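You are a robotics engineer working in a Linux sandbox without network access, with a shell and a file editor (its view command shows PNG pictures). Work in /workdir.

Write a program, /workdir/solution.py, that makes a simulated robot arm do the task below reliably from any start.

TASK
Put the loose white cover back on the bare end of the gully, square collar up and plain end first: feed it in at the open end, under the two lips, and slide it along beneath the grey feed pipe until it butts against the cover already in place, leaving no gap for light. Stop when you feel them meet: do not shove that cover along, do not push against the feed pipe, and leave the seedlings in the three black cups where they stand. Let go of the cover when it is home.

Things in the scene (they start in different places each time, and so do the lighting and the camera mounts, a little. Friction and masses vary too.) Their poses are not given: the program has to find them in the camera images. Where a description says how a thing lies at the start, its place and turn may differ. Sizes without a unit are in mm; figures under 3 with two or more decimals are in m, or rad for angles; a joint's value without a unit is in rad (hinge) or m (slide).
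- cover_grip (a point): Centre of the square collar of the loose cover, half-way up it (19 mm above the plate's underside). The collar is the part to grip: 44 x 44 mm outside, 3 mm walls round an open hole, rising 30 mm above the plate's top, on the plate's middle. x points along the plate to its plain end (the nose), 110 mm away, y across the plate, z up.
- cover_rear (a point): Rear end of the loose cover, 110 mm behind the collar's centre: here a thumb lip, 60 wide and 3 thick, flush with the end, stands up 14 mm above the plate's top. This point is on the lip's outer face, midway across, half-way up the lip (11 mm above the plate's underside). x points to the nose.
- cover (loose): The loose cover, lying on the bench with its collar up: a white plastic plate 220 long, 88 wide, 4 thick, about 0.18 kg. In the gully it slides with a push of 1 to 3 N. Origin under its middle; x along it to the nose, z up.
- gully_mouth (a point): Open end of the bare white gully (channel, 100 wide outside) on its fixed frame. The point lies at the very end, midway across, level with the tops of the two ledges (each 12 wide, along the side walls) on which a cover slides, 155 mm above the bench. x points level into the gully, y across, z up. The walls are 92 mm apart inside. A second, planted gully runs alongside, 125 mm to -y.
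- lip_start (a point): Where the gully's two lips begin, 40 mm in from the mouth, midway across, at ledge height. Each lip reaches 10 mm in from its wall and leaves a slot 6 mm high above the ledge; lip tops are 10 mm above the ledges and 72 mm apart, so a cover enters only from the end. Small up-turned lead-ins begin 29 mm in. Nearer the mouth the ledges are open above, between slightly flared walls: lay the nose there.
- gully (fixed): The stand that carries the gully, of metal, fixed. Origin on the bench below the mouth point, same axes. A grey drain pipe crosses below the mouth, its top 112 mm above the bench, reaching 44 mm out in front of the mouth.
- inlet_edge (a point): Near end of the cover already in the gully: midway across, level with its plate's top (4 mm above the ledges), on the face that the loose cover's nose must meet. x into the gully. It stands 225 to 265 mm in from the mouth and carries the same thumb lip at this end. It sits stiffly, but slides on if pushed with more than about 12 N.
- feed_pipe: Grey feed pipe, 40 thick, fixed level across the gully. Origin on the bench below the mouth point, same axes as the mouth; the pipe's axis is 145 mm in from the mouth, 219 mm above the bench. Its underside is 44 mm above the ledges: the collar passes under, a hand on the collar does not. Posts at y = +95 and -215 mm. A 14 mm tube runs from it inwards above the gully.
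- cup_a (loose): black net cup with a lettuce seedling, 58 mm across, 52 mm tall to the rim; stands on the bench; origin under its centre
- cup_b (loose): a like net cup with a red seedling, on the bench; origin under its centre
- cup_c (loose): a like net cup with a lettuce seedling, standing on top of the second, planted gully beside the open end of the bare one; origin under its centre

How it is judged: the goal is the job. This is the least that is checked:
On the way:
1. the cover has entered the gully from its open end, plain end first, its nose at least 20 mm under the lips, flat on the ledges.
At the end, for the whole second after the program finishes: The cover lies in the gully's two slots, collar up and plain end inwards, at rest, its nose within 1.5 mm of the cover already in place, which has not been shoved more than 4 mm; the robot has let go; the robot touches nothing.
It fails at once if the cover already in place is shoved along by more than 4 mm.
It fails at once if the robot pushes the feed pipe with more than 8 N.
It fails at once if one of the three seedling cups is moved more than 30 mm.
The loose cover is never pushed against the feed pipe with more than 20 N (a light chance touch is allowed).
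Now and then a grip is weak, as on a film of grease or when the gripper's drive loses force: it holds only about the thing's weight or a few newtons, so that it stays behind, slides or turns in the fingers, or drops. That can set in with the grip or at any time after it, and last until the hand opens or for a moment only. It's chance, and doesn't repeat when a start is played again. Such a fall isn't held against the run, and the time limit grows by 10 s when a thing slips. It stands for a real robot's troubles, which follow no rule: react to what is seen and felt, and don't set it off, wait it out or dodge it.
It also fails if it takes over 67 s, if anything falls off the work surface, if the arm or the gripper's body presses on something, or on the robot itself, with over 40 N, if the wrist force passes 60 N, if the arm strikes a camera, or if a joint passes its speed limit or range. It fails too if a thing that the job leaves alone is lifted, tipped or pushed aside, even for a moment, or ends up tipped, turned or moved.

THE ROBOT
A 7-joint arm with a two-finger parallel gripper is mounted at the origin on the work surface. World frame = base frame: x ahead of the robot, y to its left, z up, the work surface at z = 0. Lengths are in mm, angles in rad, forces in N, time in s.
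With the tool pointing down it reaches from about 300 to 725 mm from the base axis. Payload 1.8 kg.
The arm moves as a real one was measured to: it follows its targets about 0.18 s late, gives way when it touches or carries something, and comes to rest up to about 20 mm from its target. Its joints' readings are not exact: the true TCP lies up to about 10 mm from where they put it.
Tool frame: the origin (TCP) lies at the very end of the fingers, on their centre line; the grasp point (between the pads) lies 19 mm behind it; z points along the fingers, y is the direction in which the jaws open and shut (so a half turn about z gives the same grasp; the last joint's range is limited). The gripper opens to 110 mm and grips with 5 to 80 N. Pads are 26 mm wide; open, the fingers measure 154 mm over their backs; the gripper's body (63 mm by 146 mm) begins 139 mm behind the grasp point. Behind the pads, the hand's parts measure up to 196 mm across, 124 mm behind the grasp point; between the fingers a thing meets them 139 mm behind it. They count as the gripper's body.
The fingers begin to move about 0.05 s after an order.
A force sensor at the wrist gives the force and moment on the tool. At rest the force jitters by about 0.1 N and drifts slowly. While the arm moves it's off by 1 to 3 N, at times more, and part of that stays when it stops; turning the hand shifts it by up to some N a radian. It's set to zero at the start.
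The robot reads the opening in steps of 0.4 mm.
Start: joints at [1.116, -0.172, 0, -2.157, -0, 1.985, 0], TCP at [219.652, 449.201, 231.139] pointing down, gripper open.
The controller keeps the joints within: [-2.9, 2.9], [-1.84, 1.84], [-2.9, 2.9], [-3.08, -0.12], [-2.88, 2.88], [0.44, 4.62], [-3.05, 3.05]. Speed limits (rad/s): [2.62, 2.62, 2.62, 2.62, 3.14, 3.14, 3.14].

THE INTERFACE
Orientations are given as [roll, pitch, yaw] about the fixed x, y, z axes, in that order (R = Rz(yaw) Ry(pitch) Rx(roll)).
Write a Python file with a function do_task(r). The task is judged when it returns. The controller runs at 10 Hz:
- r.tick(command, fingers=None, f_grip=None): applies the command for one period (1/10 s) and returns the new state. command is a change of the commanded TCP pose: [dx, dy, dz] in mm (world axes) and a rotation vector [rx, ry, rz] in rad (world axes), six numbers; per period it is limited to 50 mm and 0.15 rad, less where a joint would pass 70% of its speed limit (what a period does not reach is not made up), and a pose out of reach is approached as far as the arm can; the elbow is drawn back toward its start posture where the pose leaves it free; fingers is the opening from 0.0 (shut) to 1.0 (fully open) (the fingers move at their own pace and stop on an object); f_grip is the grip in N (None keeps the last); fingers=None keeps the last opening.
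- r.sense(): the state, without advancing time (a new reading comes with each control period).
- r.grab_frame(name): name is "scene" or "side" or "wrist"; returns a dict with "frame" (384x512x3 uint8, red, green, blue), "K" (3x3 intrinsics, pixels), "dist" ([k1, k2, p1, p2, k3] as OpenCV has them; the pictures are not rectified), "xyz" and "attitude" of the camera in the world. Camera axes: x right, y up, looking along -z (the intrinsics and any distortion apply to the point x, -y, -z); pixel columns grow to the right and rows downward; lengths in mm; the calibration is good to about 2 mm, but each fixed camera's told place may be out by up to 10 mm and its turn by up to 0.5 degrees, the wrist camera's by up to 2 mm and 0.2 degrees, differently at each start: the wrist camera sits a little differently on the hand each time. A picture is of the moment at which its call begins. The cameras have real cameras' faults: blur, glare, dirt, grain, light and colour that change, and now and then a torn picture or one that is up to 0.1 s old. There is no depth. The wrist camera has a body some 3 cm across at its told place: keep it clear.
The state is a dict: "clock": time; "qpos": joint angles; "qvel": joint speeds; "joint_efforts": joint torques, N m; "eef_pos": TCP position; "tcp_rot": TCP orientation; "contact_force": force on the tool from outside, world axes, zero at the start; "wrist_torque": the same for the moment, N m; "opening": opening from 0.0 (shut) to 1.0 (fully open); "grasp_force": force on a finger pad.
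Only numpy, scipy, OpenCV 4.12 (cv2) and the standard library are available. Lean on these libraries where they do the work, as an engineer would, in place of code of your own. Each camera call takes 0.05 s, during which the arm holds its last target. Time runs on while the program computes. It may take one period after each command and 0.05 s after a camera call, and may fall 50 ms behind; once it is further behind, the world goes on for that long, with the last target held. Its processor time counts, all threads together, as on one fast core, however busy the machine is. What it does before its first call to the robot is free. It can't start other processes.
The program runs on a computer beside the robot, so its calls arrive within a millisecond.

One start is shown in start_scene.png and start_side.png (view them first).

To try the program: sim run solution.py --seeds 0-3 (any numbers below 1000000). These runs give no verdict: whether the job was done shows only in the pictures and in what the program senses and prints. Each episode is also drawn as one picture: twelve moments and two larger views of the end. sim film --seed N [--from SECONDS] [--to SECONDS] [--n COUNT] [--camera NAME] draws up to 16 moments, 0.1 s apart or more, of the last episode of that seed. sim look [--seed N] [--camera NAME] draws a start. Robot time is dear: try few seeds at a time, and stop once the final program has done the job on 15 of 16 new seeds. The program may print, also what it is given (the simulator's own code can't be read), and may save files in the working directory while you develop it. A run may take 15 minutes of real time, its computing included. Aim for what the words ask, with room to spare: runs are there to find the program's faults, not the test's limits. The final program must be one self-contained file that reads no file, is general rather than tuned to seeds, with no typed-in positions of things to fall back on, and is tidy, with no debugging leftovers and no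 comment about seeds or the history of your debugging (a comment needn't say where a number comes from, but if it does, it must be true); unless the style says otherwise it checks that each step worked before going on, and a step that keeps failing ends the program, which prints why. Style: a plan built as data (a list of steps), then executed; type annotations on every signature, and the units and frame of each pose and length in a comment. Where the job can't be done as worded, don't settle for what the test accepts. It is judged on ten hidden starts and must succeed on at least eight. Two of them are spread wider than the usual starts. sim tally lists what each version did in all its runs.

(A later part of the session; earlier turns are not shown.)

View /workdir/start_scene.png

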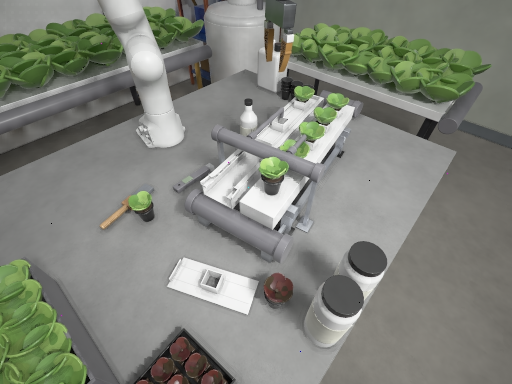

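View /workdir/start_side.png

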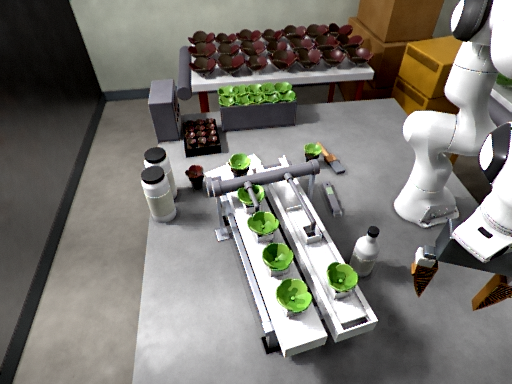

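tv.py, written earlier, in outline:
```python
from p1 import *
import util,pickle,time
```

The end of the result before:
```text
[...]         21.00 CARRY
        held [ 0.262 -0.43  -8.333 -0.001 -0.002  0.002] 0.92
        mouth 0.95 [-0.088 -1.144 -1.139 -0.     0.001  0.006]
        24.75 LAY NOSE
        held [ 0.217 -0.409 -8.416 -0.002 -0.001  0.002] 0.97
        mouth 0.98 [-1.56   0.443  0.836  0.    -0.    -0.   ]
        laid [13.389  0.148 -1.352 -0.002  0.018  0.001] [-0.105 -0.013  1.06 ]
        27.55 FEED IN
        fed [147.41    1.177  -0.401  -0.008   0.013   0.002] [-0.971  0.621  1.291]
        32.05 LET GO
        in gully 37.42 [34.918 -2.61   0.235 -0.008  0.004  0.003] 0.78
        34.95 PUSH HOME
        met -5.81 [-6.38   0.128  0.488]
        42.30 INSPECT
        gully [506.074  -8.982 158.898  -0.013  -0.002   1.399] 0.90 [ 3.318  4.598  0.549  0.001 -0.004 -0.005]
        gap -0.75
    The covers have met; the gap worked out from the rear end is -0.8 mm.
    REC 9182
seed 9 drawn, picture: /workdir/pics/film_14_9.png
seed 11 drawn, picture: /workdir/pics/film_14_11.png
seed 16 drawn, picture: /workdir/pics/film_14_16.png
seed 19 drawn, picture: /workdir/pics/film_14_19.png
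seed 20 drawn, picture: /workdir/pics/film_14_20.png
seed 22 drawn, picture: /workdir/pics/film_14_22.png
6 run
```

```bash
cd /workdir; sed -n '/FEED IN/,/REGRIP/p' d/r5382.txt | tail -18; python3 -c "
import pickle,util,cv2,numpy as np
np.set_printoptions(precision=1,suppress=True)
R=pickle.load(open('d/r5382.pkl','rb'))
print([(round(s['clock'],1),round(s['grasp_force'])) for s in R['states'] if 19<s['clock']<22])
cv2.imwrite('m2.png',util.grid([cv2.putText(util.up(f,1),'%.1f'%t,(5,20),0,.7,(0,255,255),2) for n,t,f in R['frames'] if 20.2<t<29.2][:9],3))
R=pickle.load(open('d/r9182.pkl','rb'))
print([(round(s['clock'],1),round(s['grasp_force'],1),round(s['opening']*110,1)) for s in R['states'] if 14.3<s['clock']<17])
"; for s in $(seq 26 65); do sim look --seed $s; done | tail -1
```

View /workdir/m2.png

```text
19.62 82.74 0.96 1.13 [69.804 -0.766  0.571 -0.002  0.016 -0.005] [-0.961 -0.041  1.372]
19.73 87.24 0.96 1.23 [73.804 -0.682  0.63  -0.002  0.014 -0.005] [-0.879 -0.016  1.291]
19.82 91.74 0.95 1.30 [77.774 -0.646  0.637 -0.001  0.014 -0.005] [-1.822  0.535  1.204]
19.93 96.24 1.06 1.35 [81.464 -0.585  0.699 -0.001  0.014 -0.005] [-1.387  0.158  1.337]
20.07 100.74 1.09 1.43 [87.914 -0.44   0.799 -0.001  0.013 -0.005] [-1.118 -0.217  0.647]
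20.18 105.24 1.05 1.34 [92.126 -0.39   0.818 -0.001  0.013 -0.005] [-1.328  0.483  1.156]
20.27 109.74 1.14 1.38 [95.755 -0.384  0.785 -0.001  0.013 -0.005] [-2.32   1.188  2.322]
20.38 114.24 1.38 1.71 [98.779 -0.299  0.86  -0.001  0.013 -0.005] [-2.211  0.515  1.978]
20.52 118.74 1.49 1.96 [105.365  -0.137   1.009  -0.001   0.013  -0.005] [-0.628 -0.034  0.977]
20.62 123.24 1.48 1.95 [110.183  -0.103   1.023  -0.001   0.013  -0.005] [-1.174  0.082  1.356]
20.73 127.74 1.49 2.04 [114.103  -0.094   0.969  -0.001   0.013  -0.004] [-1.903  1.266  2.123]
20.82 132.24 1.75 2.32 [116.844  -0.056   1.01   -0.001   0.013  -0.004] [-2.999  1.176  1.721]
20.98 136.74 1.98 2.50 [122.422   0.138   1.227  -0.002   0.013  -0.005] [-1.187  0.27   0.433]
21.07 141.24 2.04 2.36 [127.61    0.213   1.24   -0.002   0.013  -0.005] [-1.541  0.412  0.028]
21.18 145.74 2.12 2.12 [132.521   0.268   1.26   -0.002   0.013  -0.004] [-1.655  0.142  1.104]
21.27 150.24 2.15 2.14 [136.63    0.341   1.247  -0.002   0.013  -0.004] [-1.592  0.535  1.147]
## slip [-2.088 -0.018 -4.853] 0.85
## 21.43 REGRIP
[(19.0, 40), (19.2, 40), (19.3, 40), (19.4, 40), (19.5, 40), (19.6, 40), (19.7, 40), (19.8, 40), (19.9, 40), (20.1, 40), (20.2, 40), (20.3, 40), (20.4, 40), (20.5, 40), (20.6, 40), (20.7, 40), (20.8, 40), (21.0, 40), (21.1, 40), (21.2, 40), (21.3, 40), (21.4, 40), (21.5, 40), (21.6, 0), (21.7, 1), (21.8, 2), (21.9, 2)]
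[(14.4, 0.0, 56.8), (14.5, 40.0, 41.7), (14.6, 40.0, 41.7), (14.7, 6.1, 43.5), (14.8, 4.8, 43.5), (14.9, 4.8, 43.5), (15.0, 4.8, 43.5), (15.1, 4.8, 43.5), (15.2, 4.8, 43.5), (15.3, 4.8, 43.5), (15.4, 4.8, 43.5), (15.5, 4.8, 43.5), (15.6, 4.8, 43.5), (15.7, 4.8, 43.5), (15.8, 4.8, 43.1), (15.9, 4.8, 43.1), (16.0, 4.8, 43.5), (16.1, 4.8, 43.5), (16.2, 4.8, 43.5), (16.3, 4.8, 43.5), (16.4, 4.8, 43.5), (16.5, 0.0, 52.6), (16.6, 0.0, 64.5), (16.7, 0.0, 65.9), (16.8, 0.0, 65.9), (16.9, 0.0, 65.9)]
picture: /workdir/pics/look_86.png
```

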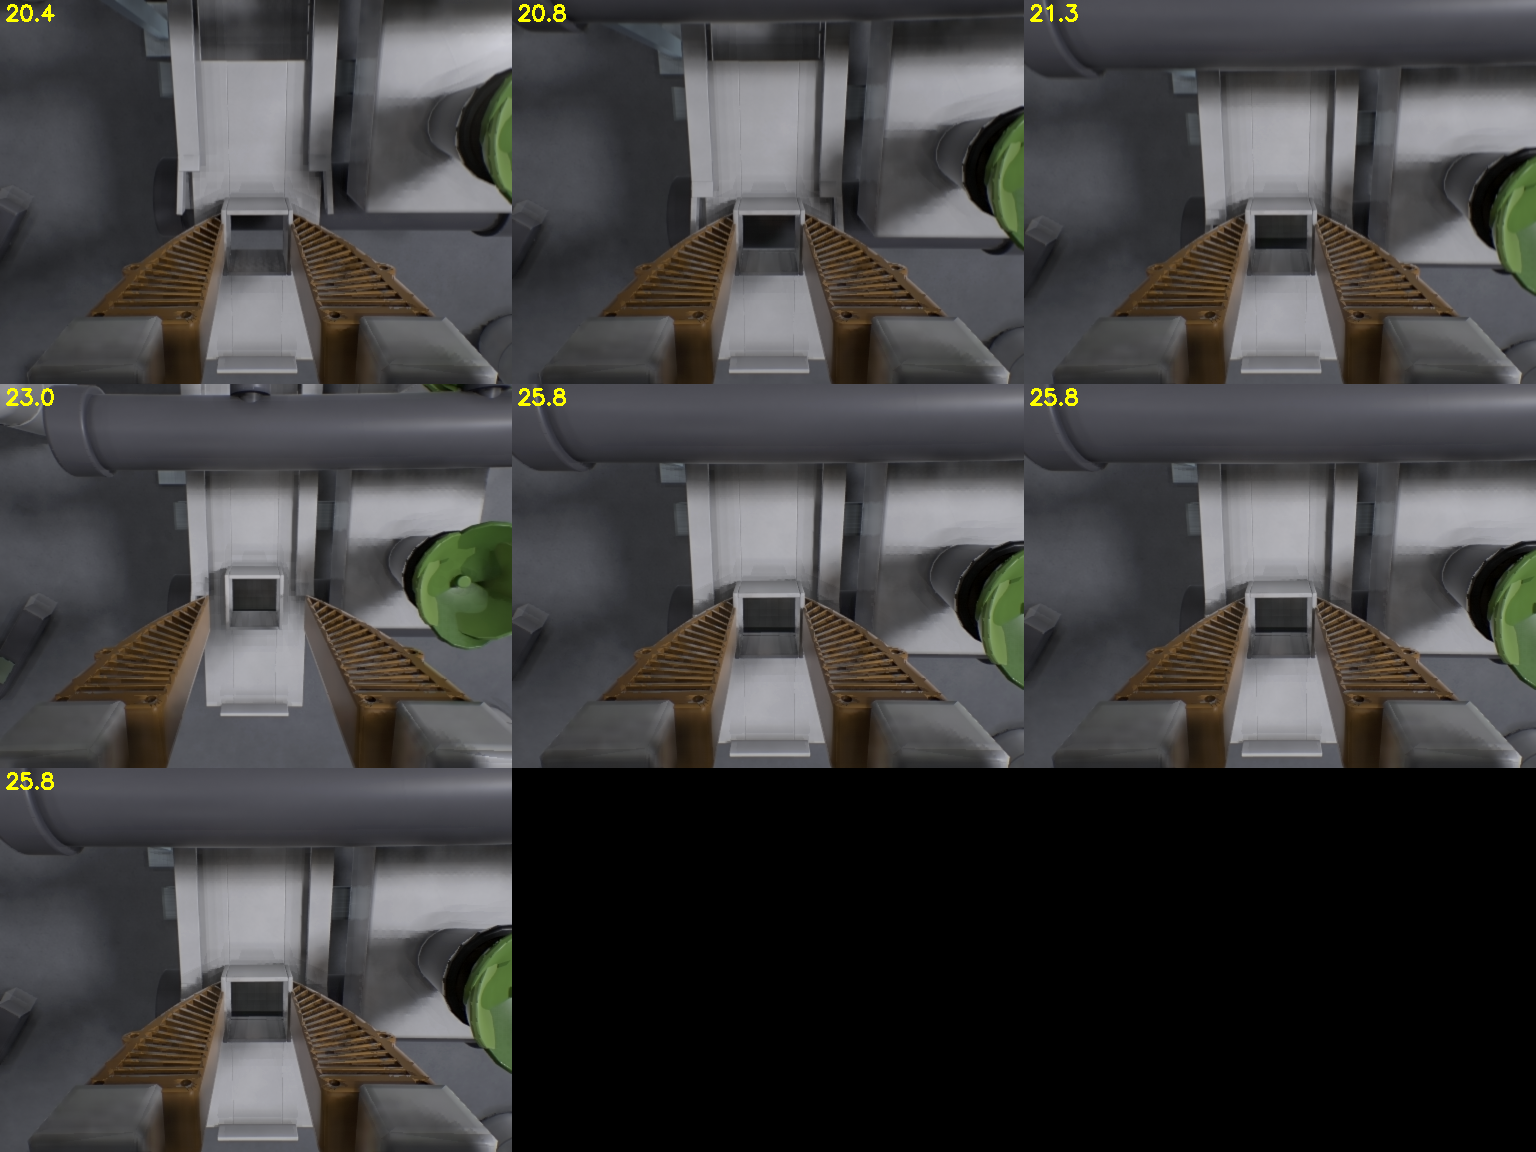

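```bash
cd /workdir; cat > t4.py <<'E'
from tv import *
from multiprocessing import Pool
s,o=pickle.load(open('d/first.pkl','rb'))
def one(i):
    mk=lambda:View(dict(o['scene'],frame=cv2.imread(f'pics/look_{i}.png')[...,::-1].copy()))
    v=mk();Y=np.arange(0,6.28,.05);C=(*REACH_CENTRE,155);Yc=np.arange(0,3.14,.07)
    g=search([v],GULLY_PATTERN,C,REACH_HALF_SIZE,Y,7);y=parts(g.pose)[5]
    g2=search([v],GULLY_PATTERN,C,REACH_HALF_SIZE,Y[abs(Y-y)>.4],7)
    v.hide(transform(g.pose,box((0,620),(-180,55),(-60,60))))
    c=search([v],COVER_PATTERN,(*REACH_CENTRE,0),REACH_HALF_SIZE,Yc,5)
    v.hide(transform(c.pose,COVER_PLATE))
    c2=search([v],COVER_PATTERN,(*REACH_CENTRE,0),REACH_HALF_SIZE,Yc,5)
    return '%d %s %.2f %.2f | %s %.2f %s %.2f'%(i,parts(g.pose)[[0,1,5]],g.score,g2.score,parts(c.pose)[[0,1,5]],c.score,parts(c2.pose)[:2],c2.score)
with Pool(4) as p:print('\n'.join(p.map(one,list(range(7,47,2))+list(range(47,87)))))
E
python3 t4.py
```

```bash
cd /workdir; cat p3.py | sed -n 45,420p
```

```text
7 [480.    -7.     1.55] 0.84 0.61 | [ 595.   -190.      2.52] 1.00 [ 310. -190.] 0.51
9 [550.   14.    1.5] 0.86 0.66 | [ 570.   -280.      2.87] 1.00 [740. -80.] 0.65
11 [501.   -42.     1.65] 0.83 0.68 | [ 560.   -345.      0.35] 0.96 [ 530. -480.] 0.54
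13 [648.  -42.    1.7] 0.85 0.67 | [ 535.   -245.      0.35] 0.94 [220. 525.] 0.64
15 [522.  -42.    1.5] 0.86 0.63 | [ 440.   -295.      1.82] 1.00 [ 730. -160.] 0.60
17 [508.   -7.    1.4] 0.89 0.73 | [ 425.   -420.      2.24] 0.90 [230.  60.] 0.60
19 [606.    28.     1.45] 0.79 0.60 | [ 425.   -175.      0.07] 1.00 [ 390. -590.] 0.65
21 [522.   -42.     1.45] 0.84 0.66 | [ 460.  -250.     0.7] 0.96 [205. 560.] 0.70
23 [585.  -21.    1.7] 0.91 0.60 | [ 555.   -235.      0.21] 1.00 [770.  90.] 0.56
25 [564.   -70.     1.45] 0.88 0.64 | [ 575.   -220.      0.84] 1.00 [230. 335.] 0.53
27 [571.   -98.     1.45] 0.78 0.60 | [ 460.   -195.      2.66] 0.94 [275. 350.] 0.53
29 [550.   -77.     1.55] 0.87 0.64 | [ 390.   -335.      2.87] 0.98 [ 510. -145.] 0.65
31 [606.   56.    1.4] 0.89 0.61 | [ 525.   -280.      1.47] 1.00 [225. 520.] 0.56
33 [ 438.  -126.     1.4] 0.84 0.69 | [ 515.   -380.      1.05] 1.00 [ 450. -180.] 0.61
35 [ 557.  -168.     1.6] 0.79 0.66 | [ 375.   -360.      2.73] 1.00 [210. 265.] 0.56
37 [571.    14.     1.45] 0.74 0.61 | [ 510.  -210.     2.8] 0.92 [770. -65.] 0.59
39 [543.   70.    1.7] 0.87 0.65 | [ 430.   -120.      2.38] 1.00 [295. 110.] 0.60
41 [571.   -70.     1.35] 0.95 0.60 | [ 530.   -245.      0.28] 1.00 [765. -35.] 0.61
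43 [613.     7.     1.55] 0.88 0.67 | [ 560.   -270.      0.21] 1.00 [190. 560.] 0.59
45 [543.  -28.    1.6] 0.81 0.62 | [ 465.   -365.      0.77] 1.00 [ 395. -545.] 0.51
47 [606.   -14.     1.65] 0.95 0.69 | [ 585.   -315.      0.21] 0.99 [195. 600.] 0.59
48 [459.    49.     1.45] 0.76 0.65 | [ 525.  -245.     2.8] 1.00 [440.  -5.] 0.59
49 [641.   -42.     1.75] 0.88 0.70 | [ 380. -245.    0.] 1.00 [195. 380.] 0.69
50 [ 592.   -133.      1.45] 0.70 0.55 | [ 550.   -285.      1.54] 0.93 [ 770. -230.] 0.55
51 [494.   -14.     1.65] 0.83 0.67 | [ 500.   -410.      0.91] 1.00 [ 285. -460.] 0.46
52 [ 515.   -112.      1.55] 0.90 0.61 | [ 455.   -265.      2.31] 0.97 [ 765. -180.] 0.56
53 [466.    35.     1.55] 0.83 0.65 | [ 440.   -125.      0.98] 0.90 [770.  60.] 0.61
54 [599.  -70.    1.5] 0.82 0.61 | [ 530.   -230.      1.61] 0.99 [405. -85.] 0.58
55 [445.  -91.    1.7] 0.80 0.66 | [ 475.   -255.      2.66] 1.00 [ 280. -175.] 0.68
56 [438.   -35.     1.75] 0.87 0.61 | [ 385.   -285.      2.52] 1.00 [200. -50.] 0.54
57 [536.   -35.     1.55] 0.92 0.64 | [ 620.   -305.      2.24] 1.00 [770. -95.] 0.57
58 [655.   49.    1.6] 0.85 0.68 | [ 445.   -360.      2.87] 1.00 [235. 525.] 0.67
59 [473.   21.    1.6] 0.82 0.57 | [ 375.   -390.      0.91] 1.00 [ 385. -540.] 0.55
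60 [473.    21.     1.55] 0.92 0.60 | [ 575.   -190.      2.66] 1.00 [ 325. -425.] 0.55
61 [571.    0.    1.4] 0.86 0.72 | [ 485.   -345.      2.31] 1.00 [190. 590.] 0.59
62 [564.  -42.    1.7] 0.88 0.63 | [ 560.   -205.      1.75] 1.00 [760. -45.] 0.59
63 [627.  -49.    1.7] 0.89 0.66 | [ 515.  -205.     2.8] 1.00 [ 435. -105.] 0.56
64 [641.  -56.    1.7] 0.97 0.73 | [ 500.   -195.      0.21] 0.99 [275. 530.] 0.56
65 [522.     0.     1.35] 0.81 0.59 | [ 415.   -305.      0.91] 0.94 [225. 555.] 0.63
66 [669.  -21.    1.7] 0.78 0.64 | [ 570.   -350.      1.33] 1.00 [ 755. -125.] 0.60
67 [550.   14.    1.6] 0.72 0.58 | [ 435.   -165.      1.82] 1.00 [ 335. -100.] 0.55
68 [ 585.   -112.      1.45] 0.84 0.60 | [ 535.   -405.      1.68] 1.00 [ 685. -240.] 0.65
69 [473.  -49.    1.6] 0.79 0.68 | [ 480.   -375.      1.75] 1.00 [ 285. -240.] 0.54
70 [ 606.  -147.     1.6] 0.78 0.57 | [ 370.   -225.      1.68] 1.00 [270. 350.] 0.56
71 [571.   -63.     1.75] 0.82 0.65 | [ 515.   -245.      0.56] 1.00 [445. -20.] 0.53
72 [571.    42.     1.55] 0.78 0.66 | [ 425.   -155.      1.82] 1.00 [ 285. -385.] 0.62
73 [592.    98.     1.25] 0.79 0.67 | [ 510.   -240.      0.28] 0.89 [220. 400.] 0.57
74 [585.   -21.     1.75] 0.91 0.75 | [ 420.  -175.     2.8] 1.00 [ 380. -600.] 0.53
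75 [ 438.   -161.      1.65] 0.89 0.74 | [ 460.   -240.      0.91] 0.73 [ 760. -195.] 0.58
76 [515.   35.    1.4] 0.85 0.66 | [ 515.   -280.      0.42] 1.00 [ 365. -230.] 0.69
77 [550.   -84.     1.75] 0.82 0.60 | [ 410.   -225.      1.82] 0.95 [ 765. -170.] 0.46
78 [536.  252.    1.5] 0.73 0.64 | [ 365.   -315.      1.82] 0.95 [615. 220.] 0.81
79 [592.   84.    1.5] 0.86 0.68 | [ 570.   -320.      0.56] 1.00 [685. 150.] 0.51
80 [ 529.  -133.     1.6] 0.76 0.69 | [ 495.   -295.      2.52] 1.00 [ 650. -295.] 0.68
81 [522.   -56.     1.75] 0.84 0.61 | [ 495.   -195.      1.33] 0.98 [ 315. -570.] 0.49
82 [634.    7.    1.7] 0.97 0.68 | [ 550.   -215.      0.07] 1.00 [740. -50.] 0.57
83 [396.   266.     1.45] 0.68 0.64 | [ 535.  -175.     2.8] 0.99 [610. 160.] 0.80
84 [536.  -91.    1.6] 0.81 0.68 | [ 575.   -440.      1.82] 0.85 [ 605. -220.] 0.66
85 [508.   -28.     1.55] 0.89 0.59 | [ 530.   -330.      0.98] 1.00 [ 480. -100.] 0.66
86 [396.   -98.     1.45] 0.68 0.62 | [ 535.   -405.      2.45] 1.00 [ 380. -600.] 0.61
```

```text
            best = match
        if best.score >= good:
            break
    return best


class Job:
    """What is known of the scene, and the actions that the plan is made of."""

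    gully: Pose  # world
    inlet: float  # gully x of the cover in place, mm
    cover: Pose  # world; where the loose cover last lay at rest
    held: Pose  # the cover in the hand frame
    tare: Array  # N, world axes; the force read while nothing is touched

    def __init__(self, robot: Any) -> None:
        self.robot = robot
        self.arm = Arm(robot)

    # ---- sensing

    def in_gully(self, a: Pose) -> Array:
        """Place (mm) and angles (rad) of a world pose in the gully frame."""
        return parts(relative(self.gully, a))

    def nose(self) -> Array:
        """Place (mm) and angles (rad) of the held cover's nose in the gully frame."""
        return self.in_gully(self.arm.hand @ self.held @ pose(HALF_LENGTH))

    def hand_for_nose(self, x: float, y: float, z: float) -> Pose:
        """World pose of the hand that puts the nose's underside at x, y, z (mm, gully).

        The cover is nose-down outside the slots and comes level as it goes into them.
        """
        nose = pose(x, y, z, pitch=np.interp(x, (35, 85), (NOSE_DIP, 0)))
        return self.gully @ nose @ pose(-HALF_LENGTH) @ np.linalg.inv(self.held)

    def felt(self) -> Array:
        """Contact force on the hand, N in gully axes."""
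        return (self.arm.force - self.tare) @ self.gully[:3, :3]

    def has_collar(self) -> bool:
        return abs(self.arm.opening - COLLAR_WIDTH) < 6

    def check_way_clear(self) -> None:
        require(np.linalg.norm(self.arm.force) < 14, "the hand has run into something")

    def check_carrying(self) -> None:
        require(self.has_collar(), "the collar is not between the fingers")
        require(max(self.arm.squeezes) > GRIP_FORCE / 3, "the grip has gone weak")
        self.check_way_clear()

    def looks(self) -> Iterator[View]:
        """A few wrist pictures, each taken only if the one before would not do."""
        for _ in range(3):
            yield self.arm.look()

    def see_held_cover(self, shift: float, turn: float) -> None:
        """Update the cover's pose in the hand; it may have moved by shift (mm) and turn (rad)."""
        def locate(view: View) -> Iterator[Match]:
            hand = self.arm.hand_in(view)
            for z, pitch in itertools.product((0, -10), (0, 0.12, -0.12)):
                guess = hand @ self.held @ pose(z=z, pitch=pitch)
                found = fit(view, COVER_EDGES, guess, (4, 2, 4, 0.01, 0.06, 0.02), 8)
                yield Match(relative(hand, found.pose), found.score)

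        self.check_carrying()
        match = best_of((match for view in self.looks() for match in locate(view)), 0.75)
        dbg("held", parts(match.pose), match.score)
        require(match.score > 0.5, "the cover is not as it was gripped")
        slip = np.linalg.norm(difference(match.pose, self.held).reshape(2, 3), axis=1)
        self.held = match.pose
        require(slip[0] < shift and slip[1] < turn, "the cover has slipped in the fingers")

    def follow_slip(self) -> Array:
        """Shift the held pose to where the collar now is; returns the shift (mm, hand frame)."""
        view = self.arm.look()
        hand = self.arm.hand_in(view)
        expected = hand @ self.held
        if support(view, COVER_CROSS_EDGES, expected) > 0.35:
            return np.zeros(3)
        fits = (fit(view, COVER_EDGES, expected @ pose(x), (5, 0.5, 4, 0.002, 0.02, 0.005), 8).pose
                for x in (0, -8, -16))
        match = best_of((Match(found, support(view, COVER_CROSS_EDGES, found)) for found in fits), 0.8)
        shift = transform(relative(hand, match.pose), PADS) - transform(self.held, PADS)
        dbg("slip", shift, match.score)
        if match.score < 0.55 or np.linalg.norm(shift) < 1.5:
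            return np.zeros(3)
        self.held = pose(*shift) @ self.held
        return shift

    def see_whole_gully(self) -> list[View]:
        """Look down from above the covers' joint; updates the gully's pose and returns pictures."""
        arm = self.arm
        post = within_reach(self.gully @ pose(170, 0, 130))
        arm.move(at_height(arm.hand, TRAVEL_HEIGHT))
        arm.width = FULL_OPENING
        arm.move(at_height(post, TRAVEL_HEIGHT), post)
        arm.settle(3)
        match = best_of((fit_gully(view, self.gully) for view in self.looks()), 0.8)
        dbg("gully", parts(match.pose), match.score, self.in_gully(match.pose))
        require(match.score > 0.5, "the gully is not where it was spotted")
        self.gully = match.pose
        return list(self.looks())

    def see_mouth(self, in_front: Array, spread: Sequence[float]) -> None:
        """Update the gully's pose from close by, past a body (corners in mm, world)."""
        def locate(view: View) -> Match:
            view.hide(in_front)
            return best_of((fit(view, GULLY_EDGES, self.gully @ pose(y=y), spread, 8) for y in (0, -5, 5)), 0.85)

        match = best_of(map(locate, self.looks()), 0.7)
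        dbg("mouth", match.score, self.in_gully(match.pose))
        require(match.score > 0.45, "the gully's mouth is not in sight")
        self.gully = match.pose

    def see_cover_in_gully(self) -> None:
        """Update the pose of the cover that lies, let go, in the gully."""
        spread = (10, 3, 2, 0.003, 0.02, 0.03)
        match = best_of((fit(view, COVER_REAR_EDGES, self.cover @ pose(x), spread, 10)
                         for view in self.looks() for x in (0, -12, 12, -24)), 0.85)
        dbg("in gully", self.in_gully(self.cover)[0], self.in_gully(match.pose), match.score)
        require(match.score > 0.45, "the cover does not lie in the gully")
        self.cover = match.pose

    # ---- finding things

    def spot_gully(self) -> None:
        views = [View(self.robot.grab_frame(name)) for name in ("scene", "side")]
        yaws = np.arange(0, 2 * np.pi, 0.05)
        match = search(views, GULLY_PATTERN, (*REACH_CENTRE, LEDGE_HEIGHT), REACH_HALF_SIZE, yaws, 7)
        dbg(parts(match.pose), match.score)
        require(match.score > 0.35, "no gully in the fixed cameras' pictures")
        self.gully = match.pose

    def survey_gully(self) -> None:
        views = self.see_whole_gully()
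        low, high = INLET_RANGE[0] - 4, INLET_RANGE[1] + 4
        self.inlet = float(np.median([thumb_lip_place(view, self.gully, low, high) for view in views]))
        dbg("inlet", self.inlet, keep=("before", 0, self.gully))

    def survey_mouth(self) -> None:
        arm = self.arm
        post = self.gully @ pose(10, 0, 115)
        arm.move(at_height(arm.hand, post[2, 3] + 15), post)
        arm.settle(3)
        self.see_mouth(transform(self.gully, FEED_PIPE), (5, 5, 5, 0.01, 0.01, 0.01))

    def spot_cover(self) -> None:
        views = (View(self.robot.grab_frame(name)) for name in ("scene", "scene", "wrist", "side"))
        yaws = np.arange(0, np.pi, 0.07)
        match = best_of((search([view], COVER_PATTERN, (*REACH_CENTRE, 0), REACH_HALF_SIZE, yaws, 5)
                         for view in views), 0.85)
        dbg(parts(match.pose), match.score)
        require(match.score > 0.6, "no loose cover on the bench")
        self.cover = match.pose

    def survey_cover(self) -> None:
        def locate(view: View) -> Iterator[Match]:
            centre = (*self.cover[:2, 3], 0)
            found = search([view], COVER_PATTERN, centre, (70, 70), np.arange(0, np.pi, 0.05), 4).pose
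            # Flat on the bench is tried first; a dropped cover may lean on something.
            for height, tilt, window in ((8, 0.02, 10), (30, 0.3, 20), (30, 0.3, 12)):
                found = fit(view, COVER_SYMMETRIC_EDGES, found, (15, 15, height, tilt, tilt, 0.1), window).pose
                found = max(found, found @ pose(yaw=np.pi), key=lambda way: support(view, COVER_END_EDGES, way))
                dbg("ends", [support(view, COVER_END_EDGES, w) for w in (found, found @ pose(yaw=np.pi))])
                yield Match(found, support(view, COVER_EDGES, found))

        arm = self.arm
        post = within_reach(pose(*self.cover[:2, 3], 230, yaw=parts(arm.hand)[5]) @ pose(-45))
        if arm.width < CLEAR_OPENING:
            arm.set_fingers(CLEAR_OPENING)
        if arm.hand[2, 3] < CARRY_HEIGHT:
            arm.move(at_height(arm.hand, CARRY_HEIGHT))
        arm.width = FULL_OPENING
        arm.move(post)
        arm.settle(4)
        match = best_of((match for view in self.looks() for match in locate(view)), 0.85)
        dbg(parts(match.pose), match.score)
        require(match.score > 0.6, "no cover lies collar up where it was spotted")
        self.cover = match.pose

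    # ---- handling the cover

    def close_on_collar(self) -> None:
        arm = self.arm
        arm.move(self.cover @ GRIP, speed=100, watch=self.check_way_clear)
        arm.settle(1.5, watch=self.check_way_clear)
        arm.set_fingers(0)
        dbg("closed", parts(relative(self.cover, arm.hand)), arm.force, arm.opening, arm.state["grasp_force"], arm.state["qpos"][6])
        x, _, z, _, pitch, _ = parts(relative(arm.hand, self.cover))
        self.held = pose(x, 0, z, pitch=pitch)  # the pads centre and square the collar
        self.check_carrying()

    def grip_collar(self) -> None:
        arm = self.arm
        arm.width = CLEAR_OPENING
        arm.move(at_height(self.cover, min(arm.hand[2, 3] + 40, CARRY_HEIGHT)), self.cover @ pose(z=60))
        arm.settle(2.5)
        spread = (5, 5, 4, 0.015, 0.015, 0.03)
        match = best_of((fit(view, COVER_EDGES, self.cover, spread, 10) for view in self.looks()), 0.85)
        dbg(parts(match.pose), match.score)
        require(match.score > 0.6, "the cover is not below the hand")
        self.cover = match.pose
        require(any(support(view, COVER_END_EDGES, self.cover)
                    > support(view, COVER_END_EDGES, self.cover @ pose(yaw=np.pi)) for view in self.looks()),
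                "the thumb lip is at the other end")
        self.close_on_collar()

    def lift_cover(self) -> None:
        self.arm.move(pose(z=25) @ self.arm.goals[-1], speed=100, watch=self.check_carrying)
        self.arm.hold(1)
        self.see_held_cover(shift=6, turn=0.06)

    def carry(self, *waypoints: Pose, watch: Callable[[], None]) -> None:
        """Take the cover up, turn it well clear of the stand, and go on by way of world poses."""
        above = [at_height(end, CARRY_HEIGHT) for end in (self.arm.hand, waypoints[0])]
        clear = [pose(*self.gully[:3, 0] * min(0.0, -160 - self.in_gully(end)[0])) @ end for end in above]
        self.arm.move(above[0], *clear, above[1], *waypoints, speed=250, watch=watch)

    def carry_to_mouth(self) -> None:
        self.carry(self.hand_for_nose(-50, 0, 30), self.hand_for_nose(-12, 0, 9), watch=self.check_carrying)
        self.arm.settle(2.5)
        self.see_held_cover(shift=10, turn=0.15)
        self.see_mouth(transform(self.arm.hand @ self.held, COVER_PLATE), (4, 4, 2, 0.002, 0.002, 0.003))

    def lay_nose(self) -> None:
        arm = self.arm
        arm.move(self.hand_for_nose(-8, 0, 8), self.hand_for_nose(LAY_AT, 0, 7),
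                 speed=50, watch=self.check_carrying)
        arm.settle(1.5, watch=self.check_carrying)
        self.see_held_cover(shift=4, turn=0.04)
        self.see_mouth(transform(arm.hand @ self.held, COVER_PLATE), (2, 2, 2, 0.002, 0.002, 0.003))
        self.tare = arm.hold(2)
        for z in np.arange(6, -4.5, -0.9):
            arm.track(self.hand_for_nose(LAY_AT, 0, z))
            trace(z, self.nose(), self.felt())
            require(self.has_collar(), "the collar has left the fingers")
            if self.felt()[2] > (1.0 if self.nose()[2] < 3 else 2.5):
                break
        dbg("laid", self.nose(), self.felt())
        require(self.nose()[2] < 5, "the nose did not come down to the ledges")

    def feed_in(self) -> None:
        """Advance, giving way sideways and keeping the cover lightly on the ledges."""
        arm = self.arm
        x, _, laid = self.nose()[:3]
        y, z, slip = 0.0, laid, np.zeros(3)
        for period in itertools.count():
            x += 2.5 if x < CAPTIVE_AT else 4.5
            _, sideways, upward = self.felt()
            y = np.clip(y + np.clip(0.2 * sideways, -0.6, 0.6), -5, 5)
            z = np.clip(z + np.clip(0.25 * (upward - 1.0), -0.8, 0.8), laid - x / 40, laid + x / 15)
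            arm.track(self.hand_for_nose(x, y, z), free=False)
            trace(x, y, z, self.nose(), self.felt())
            require(self.has_collar(), "the collar has left the fingers")
            require(np.linalg.norm(self.felt()) < 12, "the cover jams in the gully")
            if period % 4 == 0:
                slip += self.follow_slip()
            # Until the lips hold the nose the hand cannot let go, so more slip is borne.
            require(np.linalg.norm(slip) < (5 if self.nose()[0] > CAPTIVE_AT + 10 else 25),
                    "the cover slips in the fingers")
            if x >= RELEASE_AT:
                break
        arm.hold(2, free=False)
        dbg("fed", self.nose(), self.felt())
        require(self.nose()[0] > HALF_LENGTH + 10, "the cover is not far enough in to lie by itself")

    def release(self) -> None:
        """Open the hand on the cover in the gully and rise clear of its collar."""
        arm = self.arm
        if arm.width == 0:
            self.cover = arm.hand @ self.held
            arm.stop()
            arm.set_fingers(CLEAR_OPENING)
        require(arm.opening > COLLAR_WIDTH + 10, "the fingers do not open")
        arm.move(self.gully @ pose(self.in_gully(arm.hand)[0], 0, 55), speed=200)

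    def let_go(self) -> None:
        self.release()
        self.arm.move(self.gully @ pose(self.in_gully(self.cover)[0] - HALF_LENGTH - RUN_UP, 0, 55))
        self.arm.settle(3)
        self.see_cover_in_gully()

    def push_home(self) -> None:
        """Push the rear end with the side of the shut fingers until the covers are felt to meet."""
        arm = self.arm
        x = self.in_gully(self.cover)[0] - HALF_LENGTH - RUN_UP
        arm.width = 0
        arm.move(at_height(self.gully @ pose(x), arm.hand[2, 3]), self.gully @ pose(x),
                 speed=150, watch=self.check_way_clear)
        arm.settle(2)
        self.tare = arm.hold(3)
        lead = 2 * HALF_LENGTH + FINGER_HALF_WIDTH  # from the TCP to the nose, mm
        noses = [x + lead] * 4  # gully x of the nose in each period, mm
        stopped = False
        while not stopped and x + lead < INLET_RANGE[1] + 30:
            fastest = np.interp(INLET_RANGE[0] - noses[-1], (10, 30), (2.2, 5.0))
            x += min(fastest, np.interp(self.inlet - noses[-1], (10, 35), (1.0, 5.0)))
            arm.track(self.gully @ pose(x), free=False)
            noses.append(self.in_gully(arm.hand)[0] + lead)
            trace(x, noses[-1], self.in_gully(arm.hand), self.felt())
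            stalled_at_joint = noses[-1] - noses[-4] < 1 and noses[-1] > self.inlet - 3
            stopped = -self.felt()[0] > (MEET_FORCE if stalled_at_joint else MOST_PUSH)
        dbg("met", self.inlet - noses[-1], self.felt())
        self.cover = self.gully @ pose(noses[-1] - HALF_LENGTH)
        behind = self.gully @ pose(noses[-1] - lead - 20)
        arm.stop()
        arm.move(behind, behind @ pose(z=45), speed=100, free=False)
        require(stopped, "the covers were not felt to meet")
        require(noses[-1] > self.inlet - 6, f"the cover sticks {self.inlet - noses[-1]:.0f} mm short")

    def inspect_joint(self) -> None:
        views = self.see_whole_gully()
        home = self.inlet - 2 * HALF_LENGTH  # gully x of the rear end when there is no gap, mm
        gap = home - np.median([thumb_lip_place(view, self.gully, home - 7, home + 4) for view in views])
        dbg("gap", gap, keep=("after", 0, self.gully))
        require(gap < 1.5, f"the rear end is seen {gap:.1f} mm short of home")
        print(f"The covers have met; the gap worked out from the rear end is {gap:.1f} mm.")

    # ---- recovering

    def regrip_in_gully(self) -> None:
        """Take a fresh hold of a cover that the lips already keep from falling."""
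        arm = self.arm
        require(not self.has_collar() or self.nose()[0] > CAPTIVE_AT, "the nose is not under the lips")
        self.release()
        arm.settle(3)
        self.see_cover_in_gully()
        arm.move(self.cover @ pose(z=50), speed=150)
        self.close_on_collar()
        self.see_held_cover(shift=8, turn=0.08)
        arm.move(self.hand_for_nose(self.nose()[0], 0, 0), speed=30, free=False)

    def put_back(self) -> None:
        """Set the cover down where it was picked up, to take a fresh hold there."""
        def check_collar() -> None:
            require(self.has_collar(), "the cover is no longer in the hand")

        arm = self.arm
        try:
            check_collar()
            x, _, z = self.nose()[:3]
            if x > -20 and z > -20:
                arm.move(pose(*self.gully[:3, 0] * (-30 - x)) @ arm.hand, speed=100, free=False)
            down = self.cover @ np.linalg.inv(self.held)
            if np.linalg.norm(difference(down, arm.hand)[[0, 1, 5]] * [1, 1, HALF_LENGTH]) > 30:
                self.carry(pose(z=30) @ down, watch=check_collar)
            else:
                arm.move(pose(z=15) @ down, speed=200, watch=check_collar)
            arm.move(down, speed=60)
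            arm.hold(2, free=False)
        finally:
            arm.set_fingers(CLEAR_OPENING)


# ---------------------------------------------------------------- the plan

class Step(NamedTuple):
    name: str
    action: Callable[[Job], None]  # raises StepFailed if it did not work
    then: str | None  # the step that follows; None ends the job
    otherwise: str  # the step to take after a failure
    tries: int = 3  # this many failures end the program
    deadline: float = np.inf  # so does one after this time, s


PLAN = [
    Step("spot gully", Job.spot_gully, then="survey gully", otherwise="spot gully"),
    Step("survey gully", Job.survey_gully, then="survey mouth", otherwise="spot gully"),
    Step("survey mouth", Job.survey_mouth, then="spot cover", otherwise="survey gully"),
    Step("spot cover", Job.spot_cover, then="survey cover", otherwise="survey mouth"),
    Step("survey cover", Job.survey_cover, then="grip collar", otherwise="survey mouth"),
    Step("grip collar", Job.grip_collar, then="lift", otherwise="survey cover"),
    Step("lift", Job.lift_cover, then="carry", otherwise="put back"),
    Step("carry", Job.carry_to_mouth, then="lay nose", otherwise="put back"),
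```

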